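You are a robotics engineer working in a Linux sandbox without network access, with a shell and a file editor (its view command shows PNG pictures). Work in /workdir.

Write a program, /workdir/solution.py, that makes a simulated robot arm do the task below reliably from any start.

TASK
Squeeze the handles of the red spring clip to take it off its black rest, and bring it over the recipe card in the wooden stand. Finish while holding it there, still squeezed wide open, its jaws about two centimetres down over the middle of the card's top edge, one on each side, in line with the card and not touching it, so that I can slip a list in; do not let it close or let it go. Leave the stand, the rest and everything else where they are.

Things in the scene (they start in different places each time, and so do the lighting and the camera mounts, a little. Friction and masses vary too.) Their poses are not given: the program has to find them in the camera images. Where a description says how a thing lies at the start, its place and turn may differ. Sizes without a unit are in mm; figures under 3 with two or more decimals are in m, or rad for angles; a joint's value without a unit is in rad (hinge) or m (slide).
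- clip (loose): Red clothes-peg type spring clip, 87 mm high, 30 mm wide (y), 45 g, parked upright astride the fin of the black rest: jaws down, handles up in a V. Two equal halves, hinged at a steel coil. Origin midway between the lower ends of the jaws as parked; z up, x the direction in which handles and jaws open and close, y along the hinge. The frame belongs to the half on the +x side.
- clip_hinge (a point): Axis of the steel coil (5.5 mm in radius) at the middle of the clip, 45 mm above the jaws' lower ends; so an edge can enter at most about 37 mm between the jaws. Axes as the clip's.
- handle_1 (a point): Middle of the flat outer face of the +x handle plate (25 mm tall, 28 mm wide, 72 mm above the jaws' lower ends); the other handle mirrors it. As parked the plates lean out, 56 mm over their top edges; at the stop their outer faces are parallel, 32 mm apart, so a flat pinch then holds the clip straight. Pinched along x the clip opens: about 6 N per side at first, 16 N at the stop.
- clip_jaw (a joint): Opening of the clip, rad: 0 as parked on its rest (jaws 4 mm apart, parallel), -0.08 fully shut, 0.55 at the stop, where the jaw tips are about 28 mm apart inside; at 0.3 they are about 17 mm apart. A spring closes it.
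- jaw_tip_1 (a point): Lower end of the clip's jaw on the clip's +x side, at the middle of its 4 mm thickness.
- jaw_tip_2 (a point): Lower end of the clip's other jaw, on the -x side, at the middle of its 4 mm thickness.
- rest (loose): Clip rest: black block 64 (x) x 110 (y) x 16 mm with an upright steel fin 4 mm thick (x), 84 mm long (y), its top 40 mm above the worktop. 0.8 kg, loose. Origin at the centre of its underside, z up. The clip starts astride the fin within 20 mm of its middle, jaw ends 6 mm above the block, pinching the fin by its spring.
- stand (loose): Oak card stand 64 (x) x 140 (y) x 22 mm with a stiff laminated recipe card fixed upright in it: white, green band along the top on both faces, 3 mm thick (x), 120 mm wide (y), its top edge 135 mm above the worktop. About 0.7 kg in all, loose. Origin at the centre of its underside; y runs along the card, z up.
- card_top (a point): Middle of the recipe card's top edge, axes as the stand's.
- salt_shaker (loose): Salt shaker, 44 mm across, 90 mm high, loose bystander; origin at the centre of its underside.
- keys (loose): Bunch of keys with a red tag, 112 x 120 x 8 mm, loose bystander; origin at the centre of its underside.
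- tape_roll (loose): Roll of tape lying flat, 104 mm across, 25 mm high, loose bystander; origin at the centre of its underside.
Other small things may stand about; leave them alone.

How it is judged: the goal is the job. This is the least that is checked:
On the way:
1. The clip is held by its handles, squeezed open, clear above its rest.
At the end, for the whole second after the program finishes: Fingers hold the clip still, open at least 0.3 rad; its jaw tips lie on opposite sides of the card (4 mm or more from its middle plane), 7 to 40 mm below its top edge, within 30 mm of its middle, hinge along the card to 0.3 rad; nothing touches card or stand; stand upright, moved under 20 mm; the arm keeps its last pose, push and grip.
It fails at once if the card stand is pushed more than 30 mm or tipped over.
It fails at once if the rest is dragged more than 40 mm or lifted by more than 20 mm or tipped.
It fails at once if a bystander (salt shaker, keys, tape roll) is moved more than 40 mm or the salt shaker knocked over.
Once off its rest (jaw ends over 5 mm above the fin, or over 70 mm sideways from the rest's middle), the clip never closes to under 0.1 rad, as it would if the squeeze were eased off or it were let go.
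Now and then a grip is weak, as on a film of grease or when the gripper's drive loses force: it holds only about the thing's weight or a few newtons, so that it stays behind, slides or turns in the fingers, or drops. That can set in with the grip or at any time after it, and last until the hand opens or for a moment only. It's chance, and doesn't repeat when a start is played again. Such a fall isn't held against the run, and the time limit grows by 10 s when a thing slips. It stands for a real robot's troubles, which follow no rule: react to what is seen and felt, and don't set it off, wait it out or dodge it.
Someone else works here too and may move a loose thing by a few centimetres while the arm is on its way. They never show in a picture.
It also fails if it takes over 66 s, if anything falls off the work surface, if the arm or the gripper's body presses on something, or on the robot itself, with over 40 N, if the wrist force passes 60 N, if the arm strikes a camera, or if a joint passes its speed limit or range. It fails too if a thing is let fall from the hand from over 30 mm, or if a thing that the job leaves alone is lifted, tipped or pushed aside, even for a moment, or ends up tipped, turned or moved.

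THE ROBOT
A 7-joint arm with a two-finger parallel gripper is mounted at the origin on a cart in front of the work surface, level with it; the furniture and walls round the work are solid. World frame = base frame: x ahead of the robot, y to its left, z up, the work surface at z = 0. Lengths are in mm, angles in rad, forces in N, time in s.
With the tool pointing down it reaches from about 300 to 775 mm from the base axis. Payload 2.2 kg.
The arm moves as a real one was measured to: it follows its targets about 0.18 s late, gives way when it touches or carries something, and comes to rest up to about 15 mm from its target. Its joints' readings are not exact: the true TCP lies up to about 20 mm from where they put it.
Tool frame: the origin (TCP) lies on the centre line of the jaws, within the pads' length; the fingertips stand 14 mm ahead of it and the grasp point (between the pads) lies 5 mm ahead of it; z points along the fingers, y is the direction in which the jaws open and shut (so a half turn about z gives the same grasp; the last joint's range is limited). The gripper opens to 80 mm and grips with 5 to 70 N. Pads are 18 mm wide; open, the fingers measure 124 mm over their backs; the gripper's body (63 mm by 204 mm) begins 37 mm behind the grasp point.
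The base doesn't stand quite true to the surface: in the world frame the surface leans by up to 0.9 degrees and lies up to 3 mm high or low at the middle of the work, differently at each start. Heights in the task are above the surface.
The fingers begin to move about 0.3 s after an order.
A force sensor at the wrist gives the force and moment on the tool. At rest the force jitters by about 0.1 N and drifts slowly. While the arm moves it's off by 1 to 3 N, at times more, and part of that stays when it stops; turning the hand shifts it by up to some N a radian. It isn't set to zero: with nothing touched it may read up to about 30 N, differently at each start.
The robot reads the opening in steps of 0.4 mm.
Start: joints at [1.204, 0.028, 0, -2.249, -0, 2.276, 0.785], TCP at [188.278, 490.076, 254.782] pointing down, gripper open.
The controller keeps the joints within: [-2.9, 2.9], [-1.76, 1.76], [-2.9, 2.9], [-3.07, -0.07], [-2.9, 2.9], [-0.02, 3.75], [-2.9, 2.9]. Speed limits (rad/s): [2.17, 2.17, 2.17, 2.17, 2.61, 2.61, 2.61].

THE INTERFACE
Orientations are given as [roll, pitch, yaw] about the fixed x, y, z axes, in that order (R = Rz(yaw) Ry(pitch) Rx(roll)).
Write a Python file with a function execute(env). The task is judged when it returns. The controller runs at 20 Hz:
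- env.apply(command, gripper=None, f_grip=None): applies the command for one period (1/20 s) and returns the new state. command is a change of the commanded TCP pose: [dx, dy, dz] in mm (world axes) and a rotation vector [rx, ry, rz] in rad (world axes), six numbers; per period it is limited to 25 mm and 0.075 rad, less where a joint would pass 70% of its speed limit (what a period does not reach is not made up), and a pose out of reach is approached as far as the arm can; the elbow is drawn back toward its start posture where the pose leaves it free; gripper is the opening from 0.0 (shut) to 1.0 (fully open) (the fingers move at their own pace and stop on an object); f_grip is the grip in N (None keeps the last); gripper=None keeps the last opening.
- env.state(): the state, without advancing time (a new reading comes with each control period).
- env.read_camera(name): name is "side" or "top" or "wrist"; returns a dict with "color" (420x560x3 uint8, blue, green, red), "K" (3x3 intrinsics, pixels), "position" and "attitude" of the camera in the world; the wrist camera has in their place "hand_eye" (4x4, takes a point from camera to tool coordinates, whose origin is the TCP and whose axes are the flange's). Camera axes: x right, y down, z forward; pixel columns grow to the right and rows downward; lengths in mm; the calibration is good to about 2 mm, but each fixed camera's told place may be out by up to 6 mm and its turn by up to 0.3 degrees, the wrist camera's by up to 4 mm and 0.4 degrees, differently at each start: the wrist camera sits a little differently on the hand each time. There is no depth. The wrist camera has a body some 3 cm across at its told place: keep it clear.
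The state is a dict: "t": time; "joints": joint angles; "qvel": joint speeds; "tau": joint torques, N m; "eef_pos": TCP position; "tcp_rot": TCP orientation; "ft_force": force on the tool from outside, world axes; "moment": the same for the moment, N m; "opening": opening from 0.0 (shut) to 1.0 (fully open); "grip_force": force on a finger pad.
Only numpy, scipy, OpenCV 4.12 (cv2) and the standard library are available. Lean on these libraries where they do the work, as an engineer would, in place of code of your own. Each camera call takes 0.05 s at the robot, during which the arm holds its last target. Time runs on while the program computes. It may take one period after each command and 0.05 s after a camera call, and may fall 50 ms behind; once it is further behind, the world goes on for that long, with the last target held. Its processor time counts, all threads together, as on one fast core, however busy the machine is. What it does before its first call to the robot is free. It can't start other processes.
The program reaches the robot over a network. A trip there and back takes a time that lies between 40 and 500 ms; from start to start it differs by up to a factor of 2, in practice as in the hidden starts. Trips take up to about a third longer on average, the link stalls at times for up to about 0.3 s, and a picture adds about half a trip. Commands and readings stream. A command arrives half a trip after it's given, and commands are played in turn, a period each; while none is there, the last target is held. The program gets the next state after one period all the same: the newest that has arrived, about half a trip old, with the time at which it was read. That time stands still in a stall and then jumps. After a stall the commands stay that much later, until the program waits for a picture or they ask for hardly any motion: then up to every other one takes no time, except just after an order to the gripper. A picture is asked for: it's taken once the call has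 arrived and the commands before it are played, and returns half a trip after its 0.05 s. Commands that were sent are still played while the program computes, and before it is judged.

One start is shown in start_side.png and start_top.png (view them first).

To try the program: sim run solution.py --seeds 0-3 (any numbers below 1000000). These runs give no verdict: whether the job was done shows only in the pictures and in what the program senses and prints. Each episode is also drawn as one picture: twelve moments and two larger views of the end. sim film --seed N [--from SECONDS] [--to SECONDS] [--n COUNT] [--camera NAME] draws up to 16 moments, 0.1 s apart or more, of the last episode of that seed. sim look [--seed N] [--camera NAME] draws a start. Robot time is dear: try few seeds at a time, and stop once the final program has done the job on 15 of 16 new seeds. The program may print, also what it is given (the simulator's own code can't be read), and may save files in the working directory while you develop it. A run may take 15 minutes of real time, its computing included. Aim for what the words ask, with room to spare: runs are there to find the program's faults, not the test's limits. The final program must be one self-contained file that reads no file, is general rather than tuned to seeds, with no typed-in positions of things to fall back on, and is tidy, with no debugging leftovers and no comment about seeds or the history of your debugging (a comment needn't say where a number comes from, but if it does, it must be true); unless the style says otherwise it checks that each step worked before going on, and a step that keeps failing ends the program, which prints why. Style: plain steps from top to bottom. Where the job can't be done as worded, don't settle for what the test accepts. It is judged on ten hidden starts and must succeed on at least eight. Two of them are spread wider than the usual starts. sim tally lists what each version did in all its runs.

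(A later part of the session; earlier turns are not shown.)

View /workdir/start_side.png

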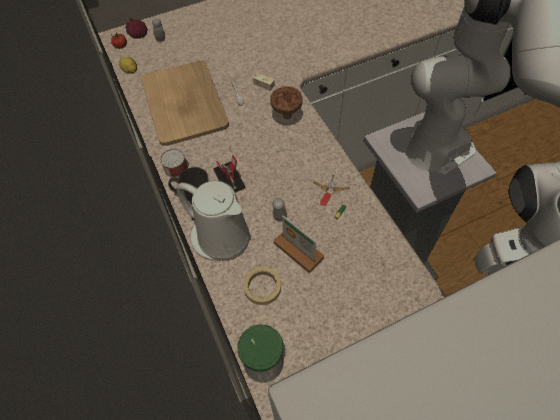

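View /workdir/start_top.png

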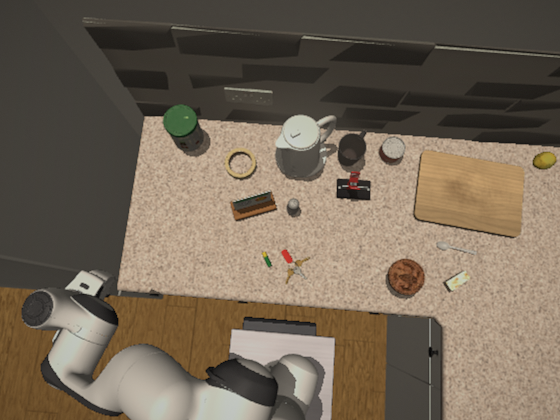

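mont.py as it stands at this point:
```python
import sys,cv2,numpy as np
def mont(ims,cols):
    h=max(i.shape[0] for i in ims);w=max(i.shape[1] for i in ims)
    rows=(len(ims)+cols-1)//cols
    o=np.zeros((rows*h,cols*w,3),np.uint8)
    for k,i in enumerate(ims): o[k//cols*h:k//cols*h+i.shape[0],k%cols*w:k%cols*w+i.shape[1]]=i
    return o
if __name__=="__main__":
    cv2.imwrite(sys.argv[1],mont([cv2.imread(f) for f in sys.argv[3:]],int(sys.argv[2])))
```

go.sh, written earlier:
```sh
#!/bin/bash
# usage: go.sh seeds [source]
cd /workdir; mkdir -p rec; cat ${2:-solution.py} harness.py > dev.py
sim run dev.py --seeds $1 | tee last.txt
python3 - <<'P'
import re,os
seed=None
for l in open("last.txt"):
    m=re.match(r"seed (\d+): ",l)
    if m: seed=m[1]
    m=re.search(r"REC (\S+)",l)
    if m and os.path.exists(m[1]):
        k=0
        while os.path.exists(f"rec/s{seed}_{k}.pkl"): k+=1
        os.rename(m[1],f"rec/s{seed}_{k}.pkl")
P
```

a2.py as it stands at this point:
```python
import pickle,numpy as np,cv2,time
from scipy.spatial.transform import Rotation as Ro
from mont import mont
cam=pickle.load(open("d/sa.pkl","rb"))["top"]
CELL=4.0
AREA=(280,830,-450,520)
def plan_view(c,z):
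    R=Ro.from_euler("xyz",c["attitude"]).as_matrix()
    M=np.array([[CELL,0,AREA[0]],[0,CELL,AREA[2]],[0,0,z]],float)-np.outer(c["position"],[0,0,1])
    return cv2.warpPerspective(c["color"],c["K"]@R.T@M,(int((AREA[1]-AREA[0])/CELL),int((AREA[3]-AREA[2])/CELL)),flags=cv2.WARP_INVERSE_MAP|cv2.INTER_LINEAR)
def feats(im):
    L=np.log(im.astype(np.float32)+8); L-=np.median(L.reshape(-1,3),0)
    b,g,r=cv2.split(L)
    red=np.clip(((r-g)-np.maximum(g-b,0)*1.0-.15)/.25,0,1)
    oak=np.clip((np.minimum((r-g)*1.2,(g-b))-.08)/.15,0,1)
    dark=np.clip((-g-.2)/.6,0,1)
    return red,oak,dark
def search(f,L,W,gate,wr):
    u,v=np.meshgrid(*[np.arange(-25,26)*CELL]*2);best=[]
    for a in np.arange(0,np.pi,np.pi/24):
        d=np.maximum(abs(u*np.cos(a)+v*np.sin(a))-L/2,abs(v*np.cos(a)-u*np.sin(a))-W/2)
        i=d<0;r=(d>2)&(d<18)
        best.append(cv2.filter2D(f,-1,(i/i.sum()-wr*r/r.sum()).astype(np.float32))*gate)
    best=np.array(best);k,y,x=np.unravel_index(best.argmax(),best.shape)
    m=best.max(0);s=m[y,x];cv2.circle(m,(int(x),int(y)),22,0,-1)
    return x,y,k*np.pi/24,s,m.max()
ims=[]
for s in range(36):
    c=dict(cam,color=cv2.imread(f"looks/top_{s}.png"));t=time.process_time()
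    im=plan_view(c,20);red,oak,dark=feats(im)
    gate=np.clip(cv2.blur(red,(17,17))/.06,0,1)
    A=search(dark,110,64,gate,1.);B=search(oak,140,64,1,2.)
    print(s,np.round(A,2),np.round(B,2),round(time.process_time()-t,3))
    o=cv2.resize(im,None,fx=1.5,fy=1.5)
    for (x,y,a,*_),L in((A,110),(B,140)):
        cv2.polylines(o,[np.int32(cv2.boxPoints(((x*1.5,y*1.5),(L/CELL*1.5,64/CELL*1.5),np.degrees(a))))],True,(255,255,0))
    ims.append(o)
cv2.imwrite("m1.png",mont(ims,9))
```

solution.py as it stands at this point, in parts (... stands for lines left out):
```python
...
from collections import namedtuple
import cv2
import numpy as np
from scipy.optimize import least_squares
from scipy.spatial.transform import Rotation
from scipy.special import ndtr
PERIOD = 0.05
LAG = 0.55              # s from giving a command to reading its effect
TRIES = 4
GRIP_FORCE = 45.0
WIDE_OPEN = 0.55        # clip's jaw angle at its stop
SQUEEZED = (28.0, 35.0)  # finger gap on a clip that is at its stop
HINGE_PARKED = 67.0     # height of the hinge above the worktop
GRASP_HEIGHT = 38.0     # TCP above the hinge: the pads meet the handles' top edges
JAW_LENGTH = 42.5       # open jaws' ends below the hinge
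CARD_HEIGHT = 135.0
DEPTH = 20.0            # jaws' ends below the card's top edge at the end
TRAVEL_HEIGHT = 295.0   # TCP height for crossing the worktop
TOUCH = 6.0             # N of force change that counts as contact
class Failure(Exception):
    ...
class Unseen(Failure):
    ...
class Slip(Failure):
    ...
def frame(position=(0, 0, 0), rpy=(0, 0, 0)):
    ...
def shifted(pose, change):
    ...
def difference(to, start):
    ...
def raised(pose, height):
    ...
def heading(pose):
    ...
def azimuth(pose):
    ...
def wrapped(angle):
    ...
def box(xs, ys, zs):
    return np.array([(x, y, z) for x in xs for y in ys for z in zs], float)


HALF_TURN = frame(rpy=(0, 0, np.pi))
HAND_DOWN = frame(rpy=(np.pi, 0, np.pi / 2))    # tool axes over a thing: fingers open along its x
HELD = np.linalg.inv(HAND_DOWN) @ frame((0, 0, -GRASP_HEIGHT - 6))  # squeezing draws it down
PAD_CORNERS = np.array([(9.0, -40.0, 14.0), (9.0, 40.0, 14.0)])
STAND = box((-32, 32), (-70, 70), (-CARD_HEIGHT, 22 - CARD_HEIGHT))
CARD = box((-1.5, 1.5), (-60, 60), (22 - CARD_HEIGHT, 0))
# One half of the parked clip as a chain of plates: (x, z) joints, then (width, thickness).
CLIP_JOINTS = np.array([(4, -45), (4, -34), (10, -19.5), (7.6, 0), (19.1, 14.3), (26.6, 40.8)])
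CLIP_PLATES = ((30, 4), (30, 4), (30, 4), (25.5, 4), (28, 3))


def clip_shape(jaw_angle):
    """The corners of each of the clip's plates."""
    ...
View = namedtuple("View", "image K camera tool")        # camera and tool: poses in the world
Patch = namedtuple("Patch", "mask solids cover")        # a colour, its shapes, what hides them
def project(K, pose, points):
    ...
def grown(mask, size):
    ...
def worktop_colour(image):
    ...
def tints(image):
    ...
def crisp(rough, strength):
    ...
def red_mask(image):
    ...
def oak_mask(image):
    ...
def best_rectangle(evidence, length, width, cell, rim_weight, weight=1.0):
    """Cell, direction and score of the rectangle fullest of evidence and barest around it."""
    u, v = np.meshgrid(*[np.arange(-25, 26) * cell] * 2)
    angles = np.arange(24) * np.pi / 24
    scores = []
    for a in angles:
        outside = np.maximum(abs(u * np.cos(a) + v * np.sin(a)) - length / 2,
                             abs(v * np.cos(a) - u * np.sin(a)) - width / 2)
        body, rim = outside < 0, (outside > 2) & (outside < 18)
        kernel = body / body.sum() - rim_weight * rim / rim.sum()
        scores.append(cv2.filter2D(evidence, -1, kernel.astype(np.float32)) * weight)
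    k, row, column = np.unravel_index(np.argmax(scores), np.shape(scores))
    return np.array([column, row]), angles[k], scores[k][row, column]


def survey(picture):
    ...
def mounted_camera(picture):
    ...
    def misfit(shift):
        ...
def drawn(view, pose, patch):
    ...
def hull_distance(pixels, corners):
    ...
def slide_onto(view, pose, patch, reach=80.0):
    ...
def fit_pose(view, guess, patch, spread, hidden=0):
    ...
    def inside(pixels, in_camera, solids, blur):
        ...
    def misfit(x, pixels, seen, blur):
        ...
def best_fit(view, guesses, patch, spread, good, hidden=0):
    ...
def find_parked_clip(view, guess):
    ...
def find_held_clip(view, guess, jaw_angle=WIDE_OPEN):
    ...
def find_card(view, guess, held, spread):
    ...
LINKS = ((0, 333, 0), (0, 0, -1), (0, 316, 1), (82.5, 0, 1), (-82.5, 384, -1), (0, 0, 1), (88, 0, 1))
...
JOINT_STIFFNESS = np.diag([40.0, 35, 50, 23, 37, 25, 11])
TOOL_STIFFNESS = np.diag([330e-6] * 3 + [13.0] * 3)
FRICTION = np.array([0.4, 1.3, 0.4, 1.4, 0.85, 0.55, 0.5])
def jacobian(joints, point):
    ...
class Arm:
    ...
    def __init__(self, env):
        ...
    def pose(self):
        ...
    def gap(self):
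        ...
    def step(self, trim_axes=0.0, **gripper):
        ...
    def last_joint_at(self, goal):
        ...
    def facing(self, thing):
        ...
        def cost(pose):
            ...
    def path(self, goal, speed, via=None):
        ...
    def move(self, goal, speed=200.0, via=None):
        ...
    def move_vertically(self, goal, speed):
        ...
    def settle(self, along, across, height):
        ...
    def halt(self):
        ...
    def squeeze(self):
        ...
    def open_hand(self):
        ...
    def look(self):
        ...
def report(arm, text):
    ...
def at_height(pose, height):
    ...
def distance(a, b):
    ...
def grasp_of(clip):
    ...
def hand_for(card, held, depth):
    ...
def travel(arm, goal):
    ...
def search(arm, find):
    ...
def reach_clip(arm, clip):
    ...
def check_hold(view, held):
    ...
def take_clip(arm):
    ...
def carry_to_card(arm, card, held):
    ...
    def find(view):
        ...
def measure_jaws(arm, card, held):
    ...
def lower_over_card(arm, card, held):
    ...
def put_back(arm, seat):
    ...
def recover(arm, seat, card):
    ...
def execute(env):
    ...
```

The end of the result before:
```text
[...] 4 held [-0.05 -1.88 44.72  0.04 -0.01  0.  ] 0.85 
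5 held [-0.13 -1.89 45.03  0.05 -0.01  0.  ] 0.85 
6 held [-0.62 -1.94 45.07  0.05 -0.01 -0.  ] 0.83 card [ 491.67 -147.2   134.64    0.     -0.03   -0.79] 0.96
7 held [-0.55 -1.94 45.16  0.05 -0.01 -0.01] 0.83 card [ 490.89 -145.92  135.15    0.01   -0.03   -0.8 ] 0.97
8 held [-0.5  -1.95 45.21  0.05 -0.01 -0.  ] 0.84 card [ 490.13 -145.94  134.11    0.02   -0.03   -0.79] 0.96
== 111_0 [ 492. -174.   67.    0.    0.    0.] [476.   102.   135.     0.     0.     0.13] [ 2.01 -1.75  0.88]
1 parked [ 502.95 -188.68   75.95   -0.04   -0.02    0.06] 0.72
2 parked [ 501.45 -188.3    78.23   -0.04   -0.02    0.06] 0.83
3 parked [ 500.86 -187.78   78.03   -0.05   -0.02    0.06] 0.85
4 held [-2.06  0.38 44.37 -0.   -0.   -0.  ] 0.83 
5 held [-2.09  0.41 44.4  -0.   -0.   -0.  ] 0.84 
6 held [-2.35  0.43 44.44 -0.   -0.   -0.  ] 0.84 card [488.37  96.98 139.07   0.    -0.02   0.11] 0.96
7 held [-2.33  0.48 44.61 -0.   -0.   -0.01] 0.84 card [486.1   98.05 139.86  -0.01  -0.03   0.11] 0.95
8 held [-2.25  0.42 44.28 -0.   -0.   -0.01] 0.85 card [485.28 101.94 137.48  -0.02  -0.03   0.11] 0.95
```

```bash
cd /workdir; cat > a8.py <<'E'
import pickle,glob,sys
import solution as S
from solution import *
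from mont import mont
np.set_printoptions(precision=3,suppress=True,linewidth=200)
ims=[]
for f in sorted(glob.glob("rec/s1??_*.pkl"))+["rec/s0_0.pkl","rec/s9_0.pkl","rec/s12_0.pkl","rec/s13_0.pkl"]:
    log,shots=pickle.load(open(f,"rb"));clip,card=survey(shots[0][1]);he=mounted_camera(shots[1][1])
    def V(i):
        c,p,s=shots[i];T=frame(s["eef_pos"],s["tcp_rot"]);return View(p["color"],p["K"],T@he,T)
    out=[]
    for i in(1,2,3):
        v=V(i);clip=find_parked_clip(v,clip);out.append(clip[:3,2]@v.tool[:3,0]-v.tool[2,0])
    print(f,np.array(out),"yaw",np.arctan2(v.tool[1,0],v.tool[0,0]).round(2),"worldtilt",clip[:2,2])
    if f[5:8] in("100","107","0_0"):
        im=cv2.resize(v.image,None,fx=2.5,fy=2.5,interpolation=cv2.INTER_CUBIC)
        for q in clip_shape(0): cv2.polylines(im,[cv2.convexHull(np.int32(project(v.K,np.linalg.inv(v.camera)@clip,q)*2.5+1.25))],True,(255,255,0))
        ims.append(im[250:,340:1100])
        v=V(8);h=find_held_clip(v,HELD);T=find_card(v,card,h,(15,15,15,.015,.015,.15));im=cv2.resize(v.image,None,fx=4,fy=4,interpolation=cv2.INTER_CUBIC)
        for q in (STAND,CARD): cv2.polylines(im,[cv2.convexHull(np.int32(project(v.K,np.linalg.inv(v.camera)@T,q)*4+2))],True,(255,255,0))
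        ims.append(im[250:1150,780:1540])
cv2.imwrite("m1.png",mont(ims[::2]+ims[1::2],3))
E
python3 a8.py
```

View /workdir/m1.png

```text
rec/s100_0.pkl [-0.031 -0.047 -0.043] yaw -1.24 worldtilt [-0.016  0.04 ]
rec/s101_0.pkl [-0.045 -0.053 -0.054] yaw -0.05 worldtilt [-0.054  0.008]
rec/s102_0.pkl [-0.026 -0.041 -0.039] yaw -0.9 worldtilt [-0.034  0.024]
rec/s103_0.pkl [-0.024 -0.027 -0.027] yaw 1.35 worldtilt [-0.041 -0.018]
rec/s104_0.pkl [-0.024 -0.026 -0.031] yaw -0.0 worldtilt [-0.031  0.019]
rec/s105_0.pkl [-0.021 -0.031 -0.034] yaw -0.28 worldtilt [-0.028  0.025]
rec/s106_0.pkl [-0.024 -0.015 -0.04 ] yaw -1.01 worldtilt [-0.05   0.017]
rec/s107_0.pkl [-0.038 -0.047 -0.05 ] yaw -1.0 worldtilt [-0.029  0.042]
rec/s108_0.pkl [-0.025 -0.04  -0.054] yaw 0.68 worldtilt [-0.061 -0.009]
rec/s109_0.pkl [-0.047 -0.054 -0.05 ] yaw 0.06 worldtilt [-0.051  0.013]
rec/s110_0.pkl [0.003 0.007 0.006] yaw 2.27 worldtilt [-0.03  -0.018]
rec/s111_0.pkl [-0.037 -0.038 -0.047] yaw -1.51 worldtilt [-0.02   0.046]
rec/s0_0.pkl [-0.022 -0.031 -0.03 ] yaw -1.11 worldtilt [-0.03   0.019]
rec/s9_0.pkl [-0.003  0.004  0.   ] yaw 2.55 worldtilt [-0.006 -0.008]
rec/s12_0.pkl [0.01  0.012 0.011] yaw -2.55 worldtilt [-0.029  0.024]
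rec/s13_0.pkl [-0.023 -0.021 -0.026] yaw 1.7 worldtilt [-0.025 -0.03 ]
```

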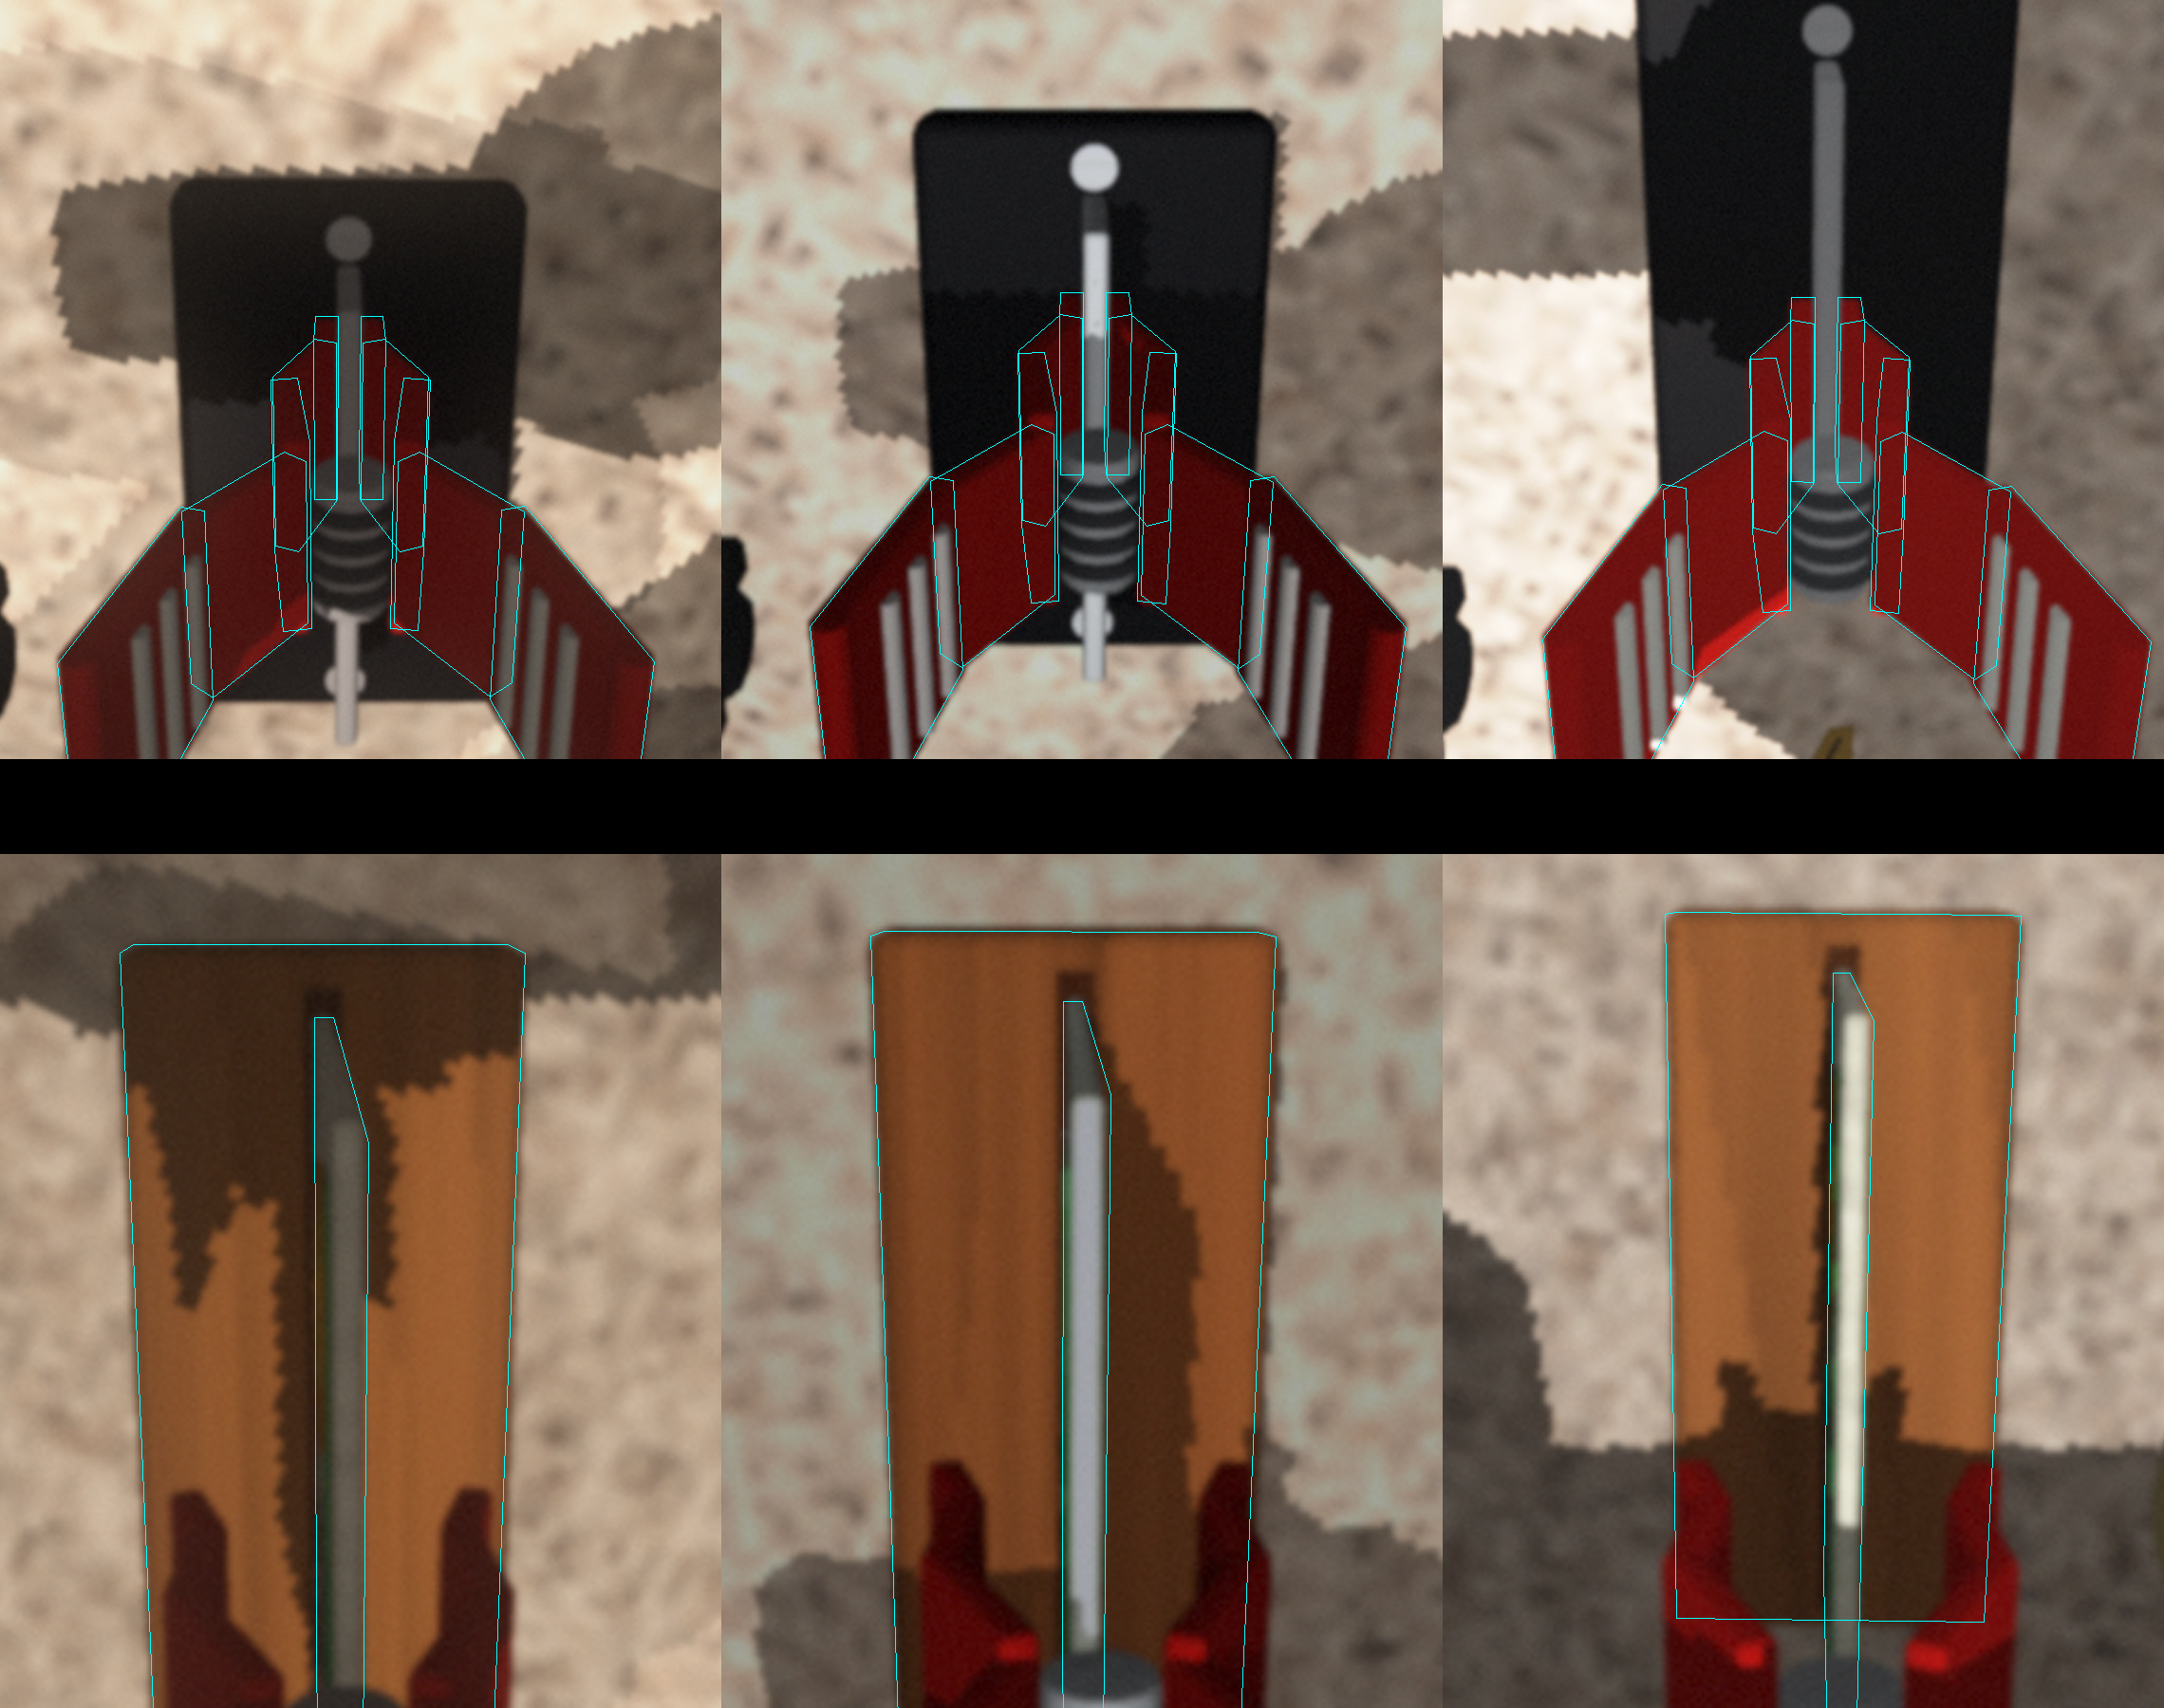

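```bash
cd /workdir; cat > a9.py <<'E'
import pickle,glob,sys
import solution as S
from solution import *
from multiprocessing import Pool
np.set_printoptions(precision=2,suppress=True,linewidth=200)
def one(a):
    f,(w,l,c)=a
    S.STAND=box((-w,w),(-l,l),(-135,-113));S.CARD=box((-c,c),(-60,60),(-113,0))
    log,shots=pickle.load(open(f,"rb"));clip,card0=survey(shots[0][1]);he=mounted_camera(shots[1][1])
    def V(i):
        c,p,s=shots[i];T=frame(s["eef_pos"],s["tcp_rot"]);return View(p["color"],p["K"],T@he,T)
    h=find_held_clip(V(6),HELD)
    if card0[:3,1]@V(6).tool[:3,0]<0: card0=card0@HALF_TURN
    A=find_card(V(6),card0,h,(15,15,15,.015,.015,.15));B=find_card(V(7),A,h,(5,5,1.5,.01,.01,.1));C=find_card(V(8),B,h,(5,5,1.5,.01,.01,.1))
    free=[find_card(V(i),card0,h,(15,15,15,.015,.015,.15))[2,3]-C[2,3] for i in(7,8)]
    touch=np.nan
    if f[5:8] in("12_","13_"):
        touch=min((np.linalg.inv(C)@frame(s["eef_pos"],s["tcp_rot"])@h@frame((0,0,-JAW_LENGTH)))[2,3] for s,_,_ in log if s["t"]>22)
    return np.r_[(np.linalg.inv(C)@A)[:3,3],(np.linalg.inv(C)@B)[:3,3],free,C[2,3],touch]
F=sorted(glob.glob("rec/s1??_*.pkl"))+["rec/s12_0.pkl","rec/s13_0.pkl"]
for d in[(32,70,1.5),(31.4,69.4,1.8),(31.4,69,1.8),(31.2,69.2,1.8),(31.4,68.6,1.8)]:
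    with Pool(4) as p: R=np.array(p.map(one,[(f,d) for f in F]))
    print(d,"\n mean",R[:,:-1].mean(0),"\n std ",R[:,:-1].std(0),R[-2:,-1])
E
OMP_NUM_THREADS=1 python3 a9.py
```

```text
(32, 70, 1.5) 
 mean [ -0.28   1.01   0.23   0.08   1.01   0.58   0.8   -0.55 137.32] 
 std  [1.92 3.04 0.86 0.78 1.4  0.68 0.61 0.91 2.72] [-31.23 -32.89]
(31.4, 69.4, 1.8) 
 mean [ -0.04   1.26   0.17   0.12   1.01   0.42   0.57  -0.15 141.92] 
 std  [1.59 2.89 0.54 0.78 1.46 0.49 0.45 0.86 2.62] [-36.16 -37.24]
(31.4, 69, 1.8) 
 mean [ -0.09   1.21   0.67   0.09   0.94   0.69   0.61  -0.87 142.5 ] 
 std  [1.61 2.78 0.6  0.8  1.35 0.53 0.59 0.78 2.73] [-36.41 -38.27]
(31.2, 69.2, 1.8) 
 mean [ -0.07   1.32  -0.16   0.14   1.     0.14   0.27  -0.2  143.62] 
 std  [1.55 2.82 0.65 0.76 1.29 0.52 0.56 0.78 2.67] [-37.56 -39.24]
(31.4, 68.6, 1.8) 
 mean [ -0.04   1.18   1.19   0.09   1.02   1.01   0.8   -1.37 143.  ] 
 std  [1.52 2.71 0.52 0.78 1.35 0.39 0.47 1.06 2.62] [-36.74 -38.65]
```

```bash
cd /workdir; python3 - <<'E'
s=open("solution.py").read()
a=s.index("STAND = box");b=s.index("# One half of")
s=s[:a]+'''# As they show by colour: the block's rounded edges look narrower, the card a little thicker.
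STAND = box((-31.4, 31.4), (-69.4, 69.4), (-CARD_HEIGHT, 22 - CARD_HEIGHT))
CARD = box((-1.8, 1.8), (-60, 60), (22 - CARD_HEIGHT, 0))
'''+s[b:]
open("solution.py","w").write(s)
E
for s in $(seq 36 75); do f=$(sim look --seed $s --camera top | awk '{print $2}'); mv $f looks/top_$s.png; done
cat > a10.py <<'E'
import pickle,glob
import solution as S
from solution import *
from mont import mont
cam=pickle.load(open("d/sa.pkl","rb"))["top"];br=S.best_rectangle;R=[]
def b2(ev,l,w,cell,rw,weight=1.0):
    r=br(ev,l,w,cell,rw,weight);m=np.ones_like(ev);cv2.circle(m,tuple(map(int,r[0])),22,0,-1);R.append((r[2],br(ev,l,w,cell,rw,weight*m)[2]));return r
S.best_rectangle=b2;ims=[];M=[]
for s in range(76):
    c=dict(cam,color=cv2.imread(f"looks/top_{s}.png"));R.clear()
    try: P=survey(c)
    except Failure as e: print(s,e);P=[]
    M.append(np.r_[s,np.ravel(R)]);im=c["color"].copy();C=np.linalg.inv(frame(c["position"],c["attitude"]))
    for T,l in zip(P,(55,70)): cv2.polylines(im,[cv2.convexHull(np.int32(project(c["K"],C@at_height(T,20),box((-32,32),(-l,l),[0]))))],True,(255,255,0))
    ims.append(im[110:310,120:440])
M=np.array(M);np.set_printoptions(precision=2,suppress=True)
print(M[np.argsort(M[:,1]-M[:,2])[:5]]);print(M[np.argsort(M[:,3]-M[:,4])[:8]])
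cv2.imwrite("m1.png",mont(ims[36:],6))
E
python3 a10.py
```

View /workdir/m1.png

```text
[[ 8.    0.84  0.59  0.65  0.13]
 [45.    0.77  0.44  0.55  0.12]
 [11.    0.79  0.43  0.58  0.07]
 [ 1.    0.85  0.5   0.58  0.08]
 [44.    0.8   0.44  0.61  0.08]]
[[ 7.    0.85  0.43  0.64  0.54]
 [66.    0.85  0.23  0.53  0.18]
 [54.    0.77  0.15  0.45  0.09]
 [53.    0.84  0.31  0.69  0.31]
 [15.    0.81  0.3   0.56  0.16]
 [70.    0.72  0.29  0.55  0.15]
 [67.    0.78  0.33  0.61  0.21]
 [25.    0.75  0.35  0.45  0.05]]
```

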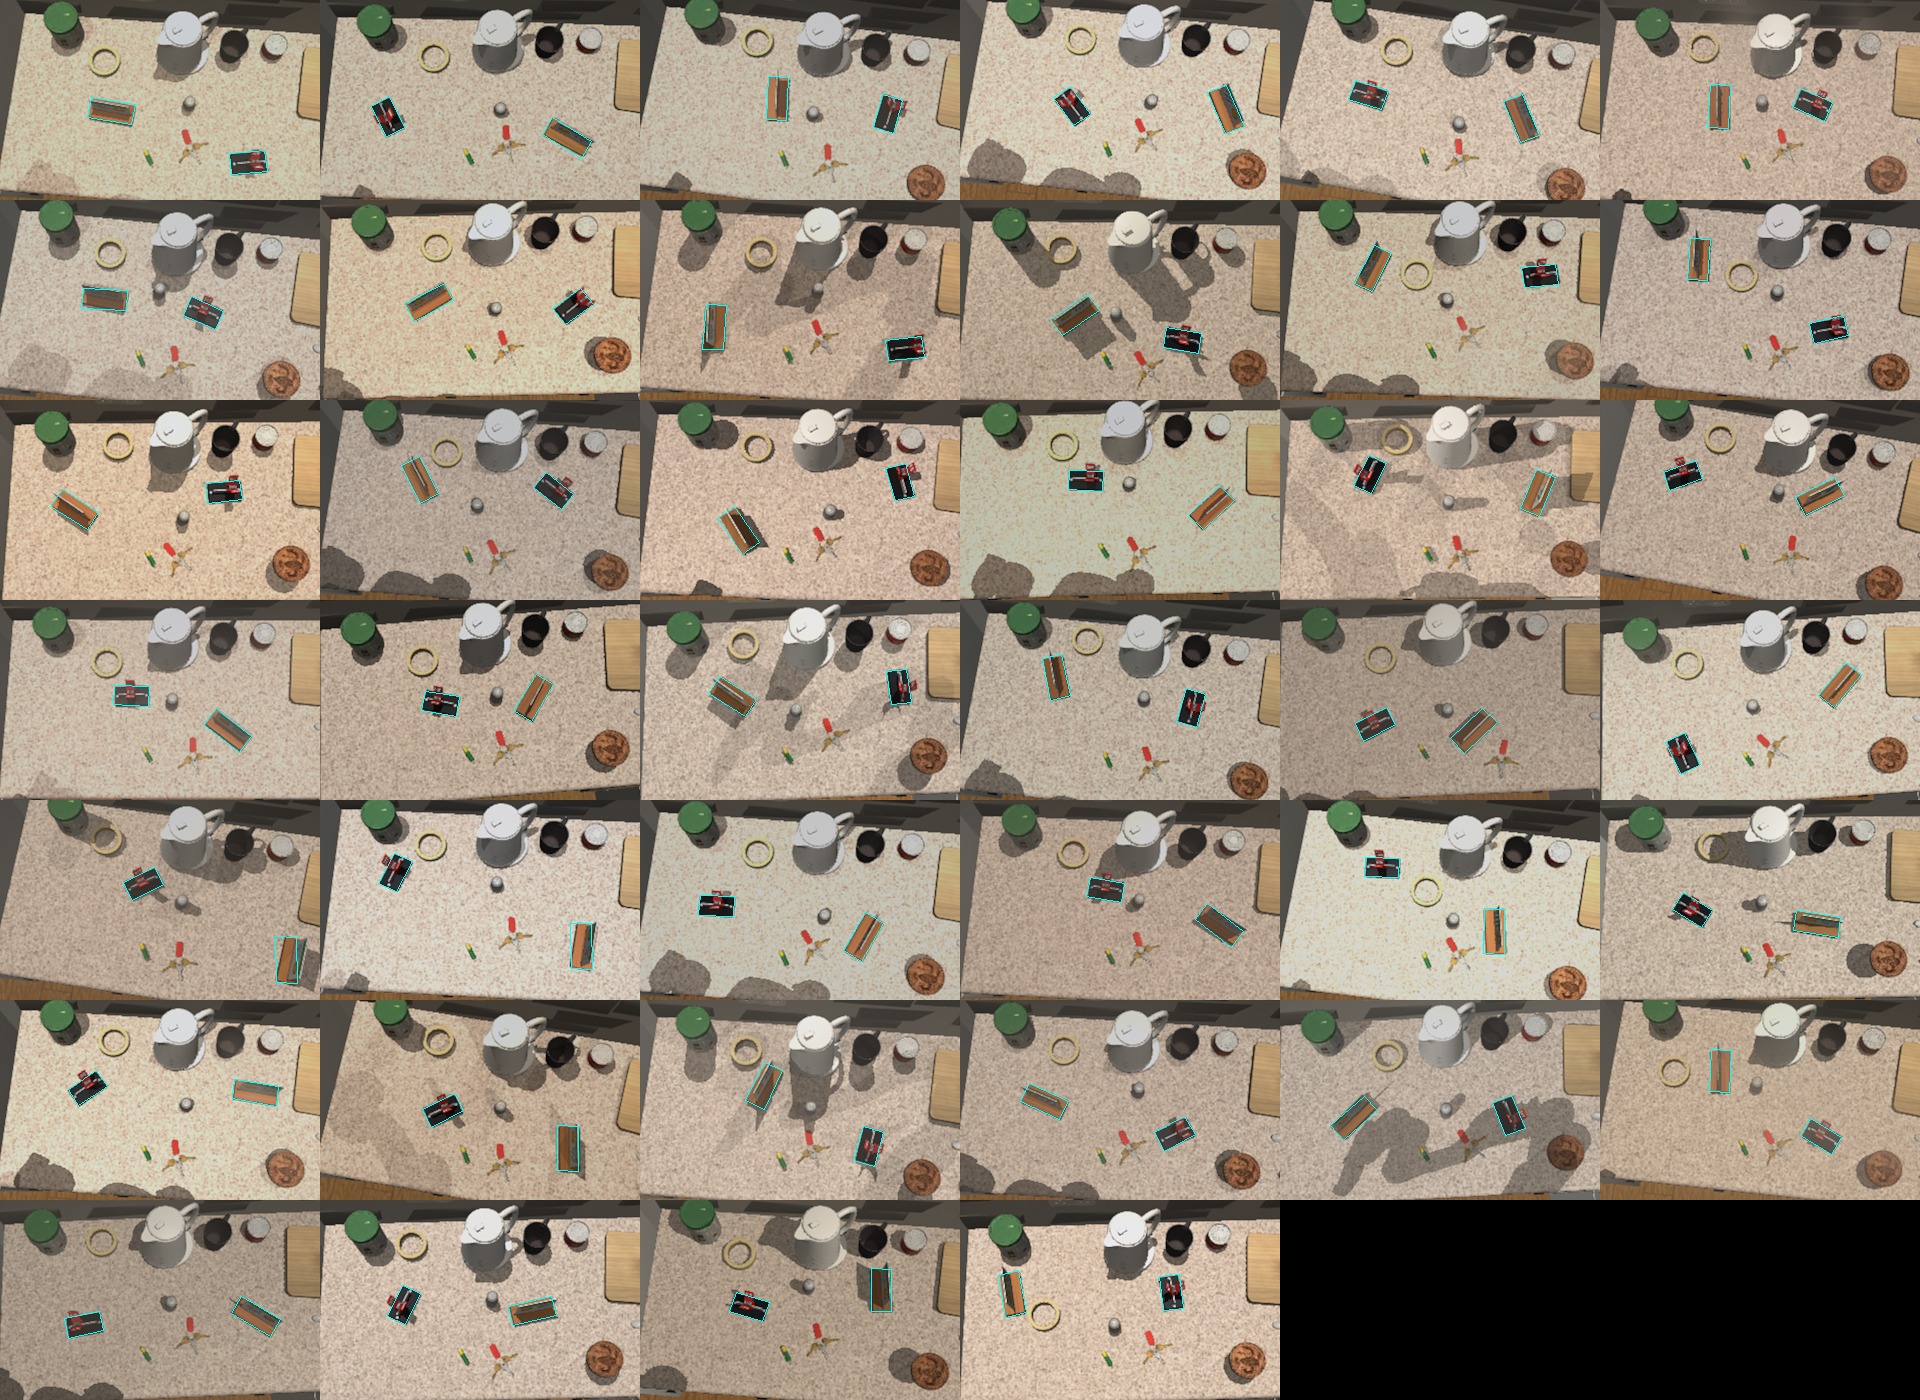

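```bash
cd /workdir; python3 - <<'E'
s=open("solution.py").read()
s=s.replace('''        scores.append(cv2.filter2D(evidence, -1, kernel.astype(np.float32)) * weight)''','''        scores.append(weight * cv2.filter2D(evidence, -1, kernel.astype(np.float32),
                                            borderType=cv2.BORDER_REPLICATE))''')
open("solution.py","w").write(s)
E
cat > fault.py <<'E'

_ex0=execute
class _Fault:
    """kind weak: (start after squeeze, force, duration or None); open: (start, opening, duration); shift: [(wrist look no, vector)]"""
    def __init__(s,e): s.e=e;s.t0=None;s.done=False;s.off=np.zeros(3);s.n=0;s.pend=np.zeros(3);s.was=False
    def fix(s,st):
        st=dict(st);st["eef_pos"]=st["eef_pos"]-s.off;return st
    def state(s): return s.fix(s.e.state())
    def read_camera(s,n):
        s.n+=1
        for k,v in FAULT.get("shift",[]):
            if k==s.n:
                for i in range(10): s.e.apply(np.r_[np.array(v)/10,0,0,0])
                for i in range(12): s.e.apply(np.zeros(6))
                s.off=s.off+v;print("FAULT shift",v)
        return s.e.read_camera(n)
    def apply(s,c,gripper=None,f_grip=None):
        t=s.e.state()["t"]
        if gripper==0 and s.t0 is None: s.t0=t
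        for kind in("weak","open"):
            if kind in FAULT and s.t0 is not None and not s.done and t>=s.t0+FAULT[kind][0]:
                a,v,d=FAULT[kind]
                if not s.was: print("FAULT",kind,round(t,1));s.was=True
                if gripper==1 or (d and t>s.t0+a+d): s.done=True;f_grip=45;gripper=gripper or 0
                elif kind=="weak": f_grip=v
                else: gripper=v
        return s.fix(s.e.apply(c,gripper=gripper,f_grip=f_grip))
def execute(env): _ex0(_Fault(env))
E
cat > f.sh <<'E'
cd /workdir; (cat solution.py; echo "FAULT=$2"; cat fault.py) > t.py; echo "### $2"; ./go.sh $1 t.py | grep -v -e REC -e printed -e "^1 run"
E
bash f.sh 63 '{"weak":(0,5,None)}'; bash f.sh 51 '{"weak":(6,5,None)}'; bash f.sh 61 '{"weak":(7,5,.5)}'; bash f.sh 60 '{"open":(2.2,.8,.7)}';  bash f.sh 75 '{"shift":[(3,(-25,20,0)),(9,(-20,-25,0))]}'
```

```text
### {"weak":(0,5,None)}
seed 63: ran (18.45 s, 0.46 s of it while the program computed)
  peaks (forces smoothed over 0.04 s; joint_speed as a share of its limit): {'wrist_N': 17.4, 'joint_speed': 0.38}
    11.3 s: fingers beside the handles, off by [ 3.7 -2.4  1.2] mm
    FAULT weak 11.3
    13.9 s: the finger gap changed to 54 mm
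    16.9 s: stopped: the grip is bad and the clip will not go back on its rest
seed 63 drawn, picture: /workdir/pics/film_29_63.png
### {"weak":(6,5,None)}
seed 51: ran (24.95 s, 0.55 s of it while the program computed)
  peaks (forces smoothed over 0.04 s; joint_speed as a share of its limit): {'wrist_N': 10.38, 'joint_speed': 0.38}
    8.8 s: fingers beside the handles, off by [-1.8  1.1  1.8] mm
    12.7 s: clip lifted, finger gap 31.0 mm
    FAULT weak 14.9
    15.2 s: the finger gap changed to 57 mm
    23.4 s: stopped: the grip is bad and the clip will not go back on its rest
seed 51 drawn, picture: /workdir/pics/film_30_51.png
### {"weak":(7,5,.5)}
seed 61: ran (48.51 s, 1.27 s of it while the program computed)
  peaks (forces smoothed over 0.04 s; joint_speed as a share of its limit): {'wrist_N': 1.96, 'joint_speed': 0.58}
    8.7 s: fingers beside the handles, off by [-0.7  0.8  0.1] mm
    12.6 s: clip lifted, finger gap 31.0 mm
    FAULT weak 15.8
    16.2 s: the finger gap changed to 57 mm
    32.6 s: fingers beside the handles, off by [ 0.1 -0.6 -1.5] mm
    36.5 s: clip lifted, finger gap 31.0 mm
    44.2 s: jaws 1.4 mm across, 3.0 along, 20.6 above the card's top, turned -0.01 rad
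    46.9 s: jaws 1.1 mm across, 0.1 along, -18.6 above the card's top, turned -0.01 rad
    46.9 s: done, the clip is held open astride the card
seed 61 drawn, picture: /workdir/pics/film_31_61.png
### {"open":(2.2,.8,.7)}
seed 60: ran (15.05 s, 0.88 s of it while the program computed)
  peaks (forces smoothed over 0.04 s; joint_speed as a share of its limit): {'wrist_N': 1.54, 'joint_speed': 0.54}
    8.7 s: fingers beside the handles, off by [0.1 0.8 1.6] mm
    FAULT open 11.1
    11.8 s: the finger gap changed to 42 mm
    13.2 s: stopped: the clip is not in the fingers as it should be (overlap 0.00)
seed 60 drawn, picture: /workdir/pics/film_32_60.png
### {"shift":[(3,(-25,20,0)),(9,(-20,-25,0))]}
seed 75: ran (31.78 s, 0.73 s of it while the program computed)
  peaks (forces smoothed over 0.04 s; joint_speed as a share of its limit): {'wrist_N': 1.8, 'joint_speed': 0.34}
    FAULT shift (-25, 20, 0)
    7.6 s: the clip is not where it was
    12.1 s: fingers beside the handles, off by [ 0.2 -0.1  1.9] mm
    16.0 s: clip lifted, finger gap 31.0 mm
    FAULT shift (-20, -25, 0)
    25.7 s: jaws -22.6 mm across, 13.5 along, 19.1 above the card's top, turned -0.01 rad
    27.4 s: jaws -1.7 mm across, 0.5 along, 19.0 above the card's top, turned 0.00 rad
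    30.2 s: jaws 0.3 mm across, 0.5 along, -19.9 above the card's top, turned 0.00 rad
    30.2 s: done, the clip is held open astride the card
seed 75 drawn, picture: /workdir/pics/film_33_75.png
```

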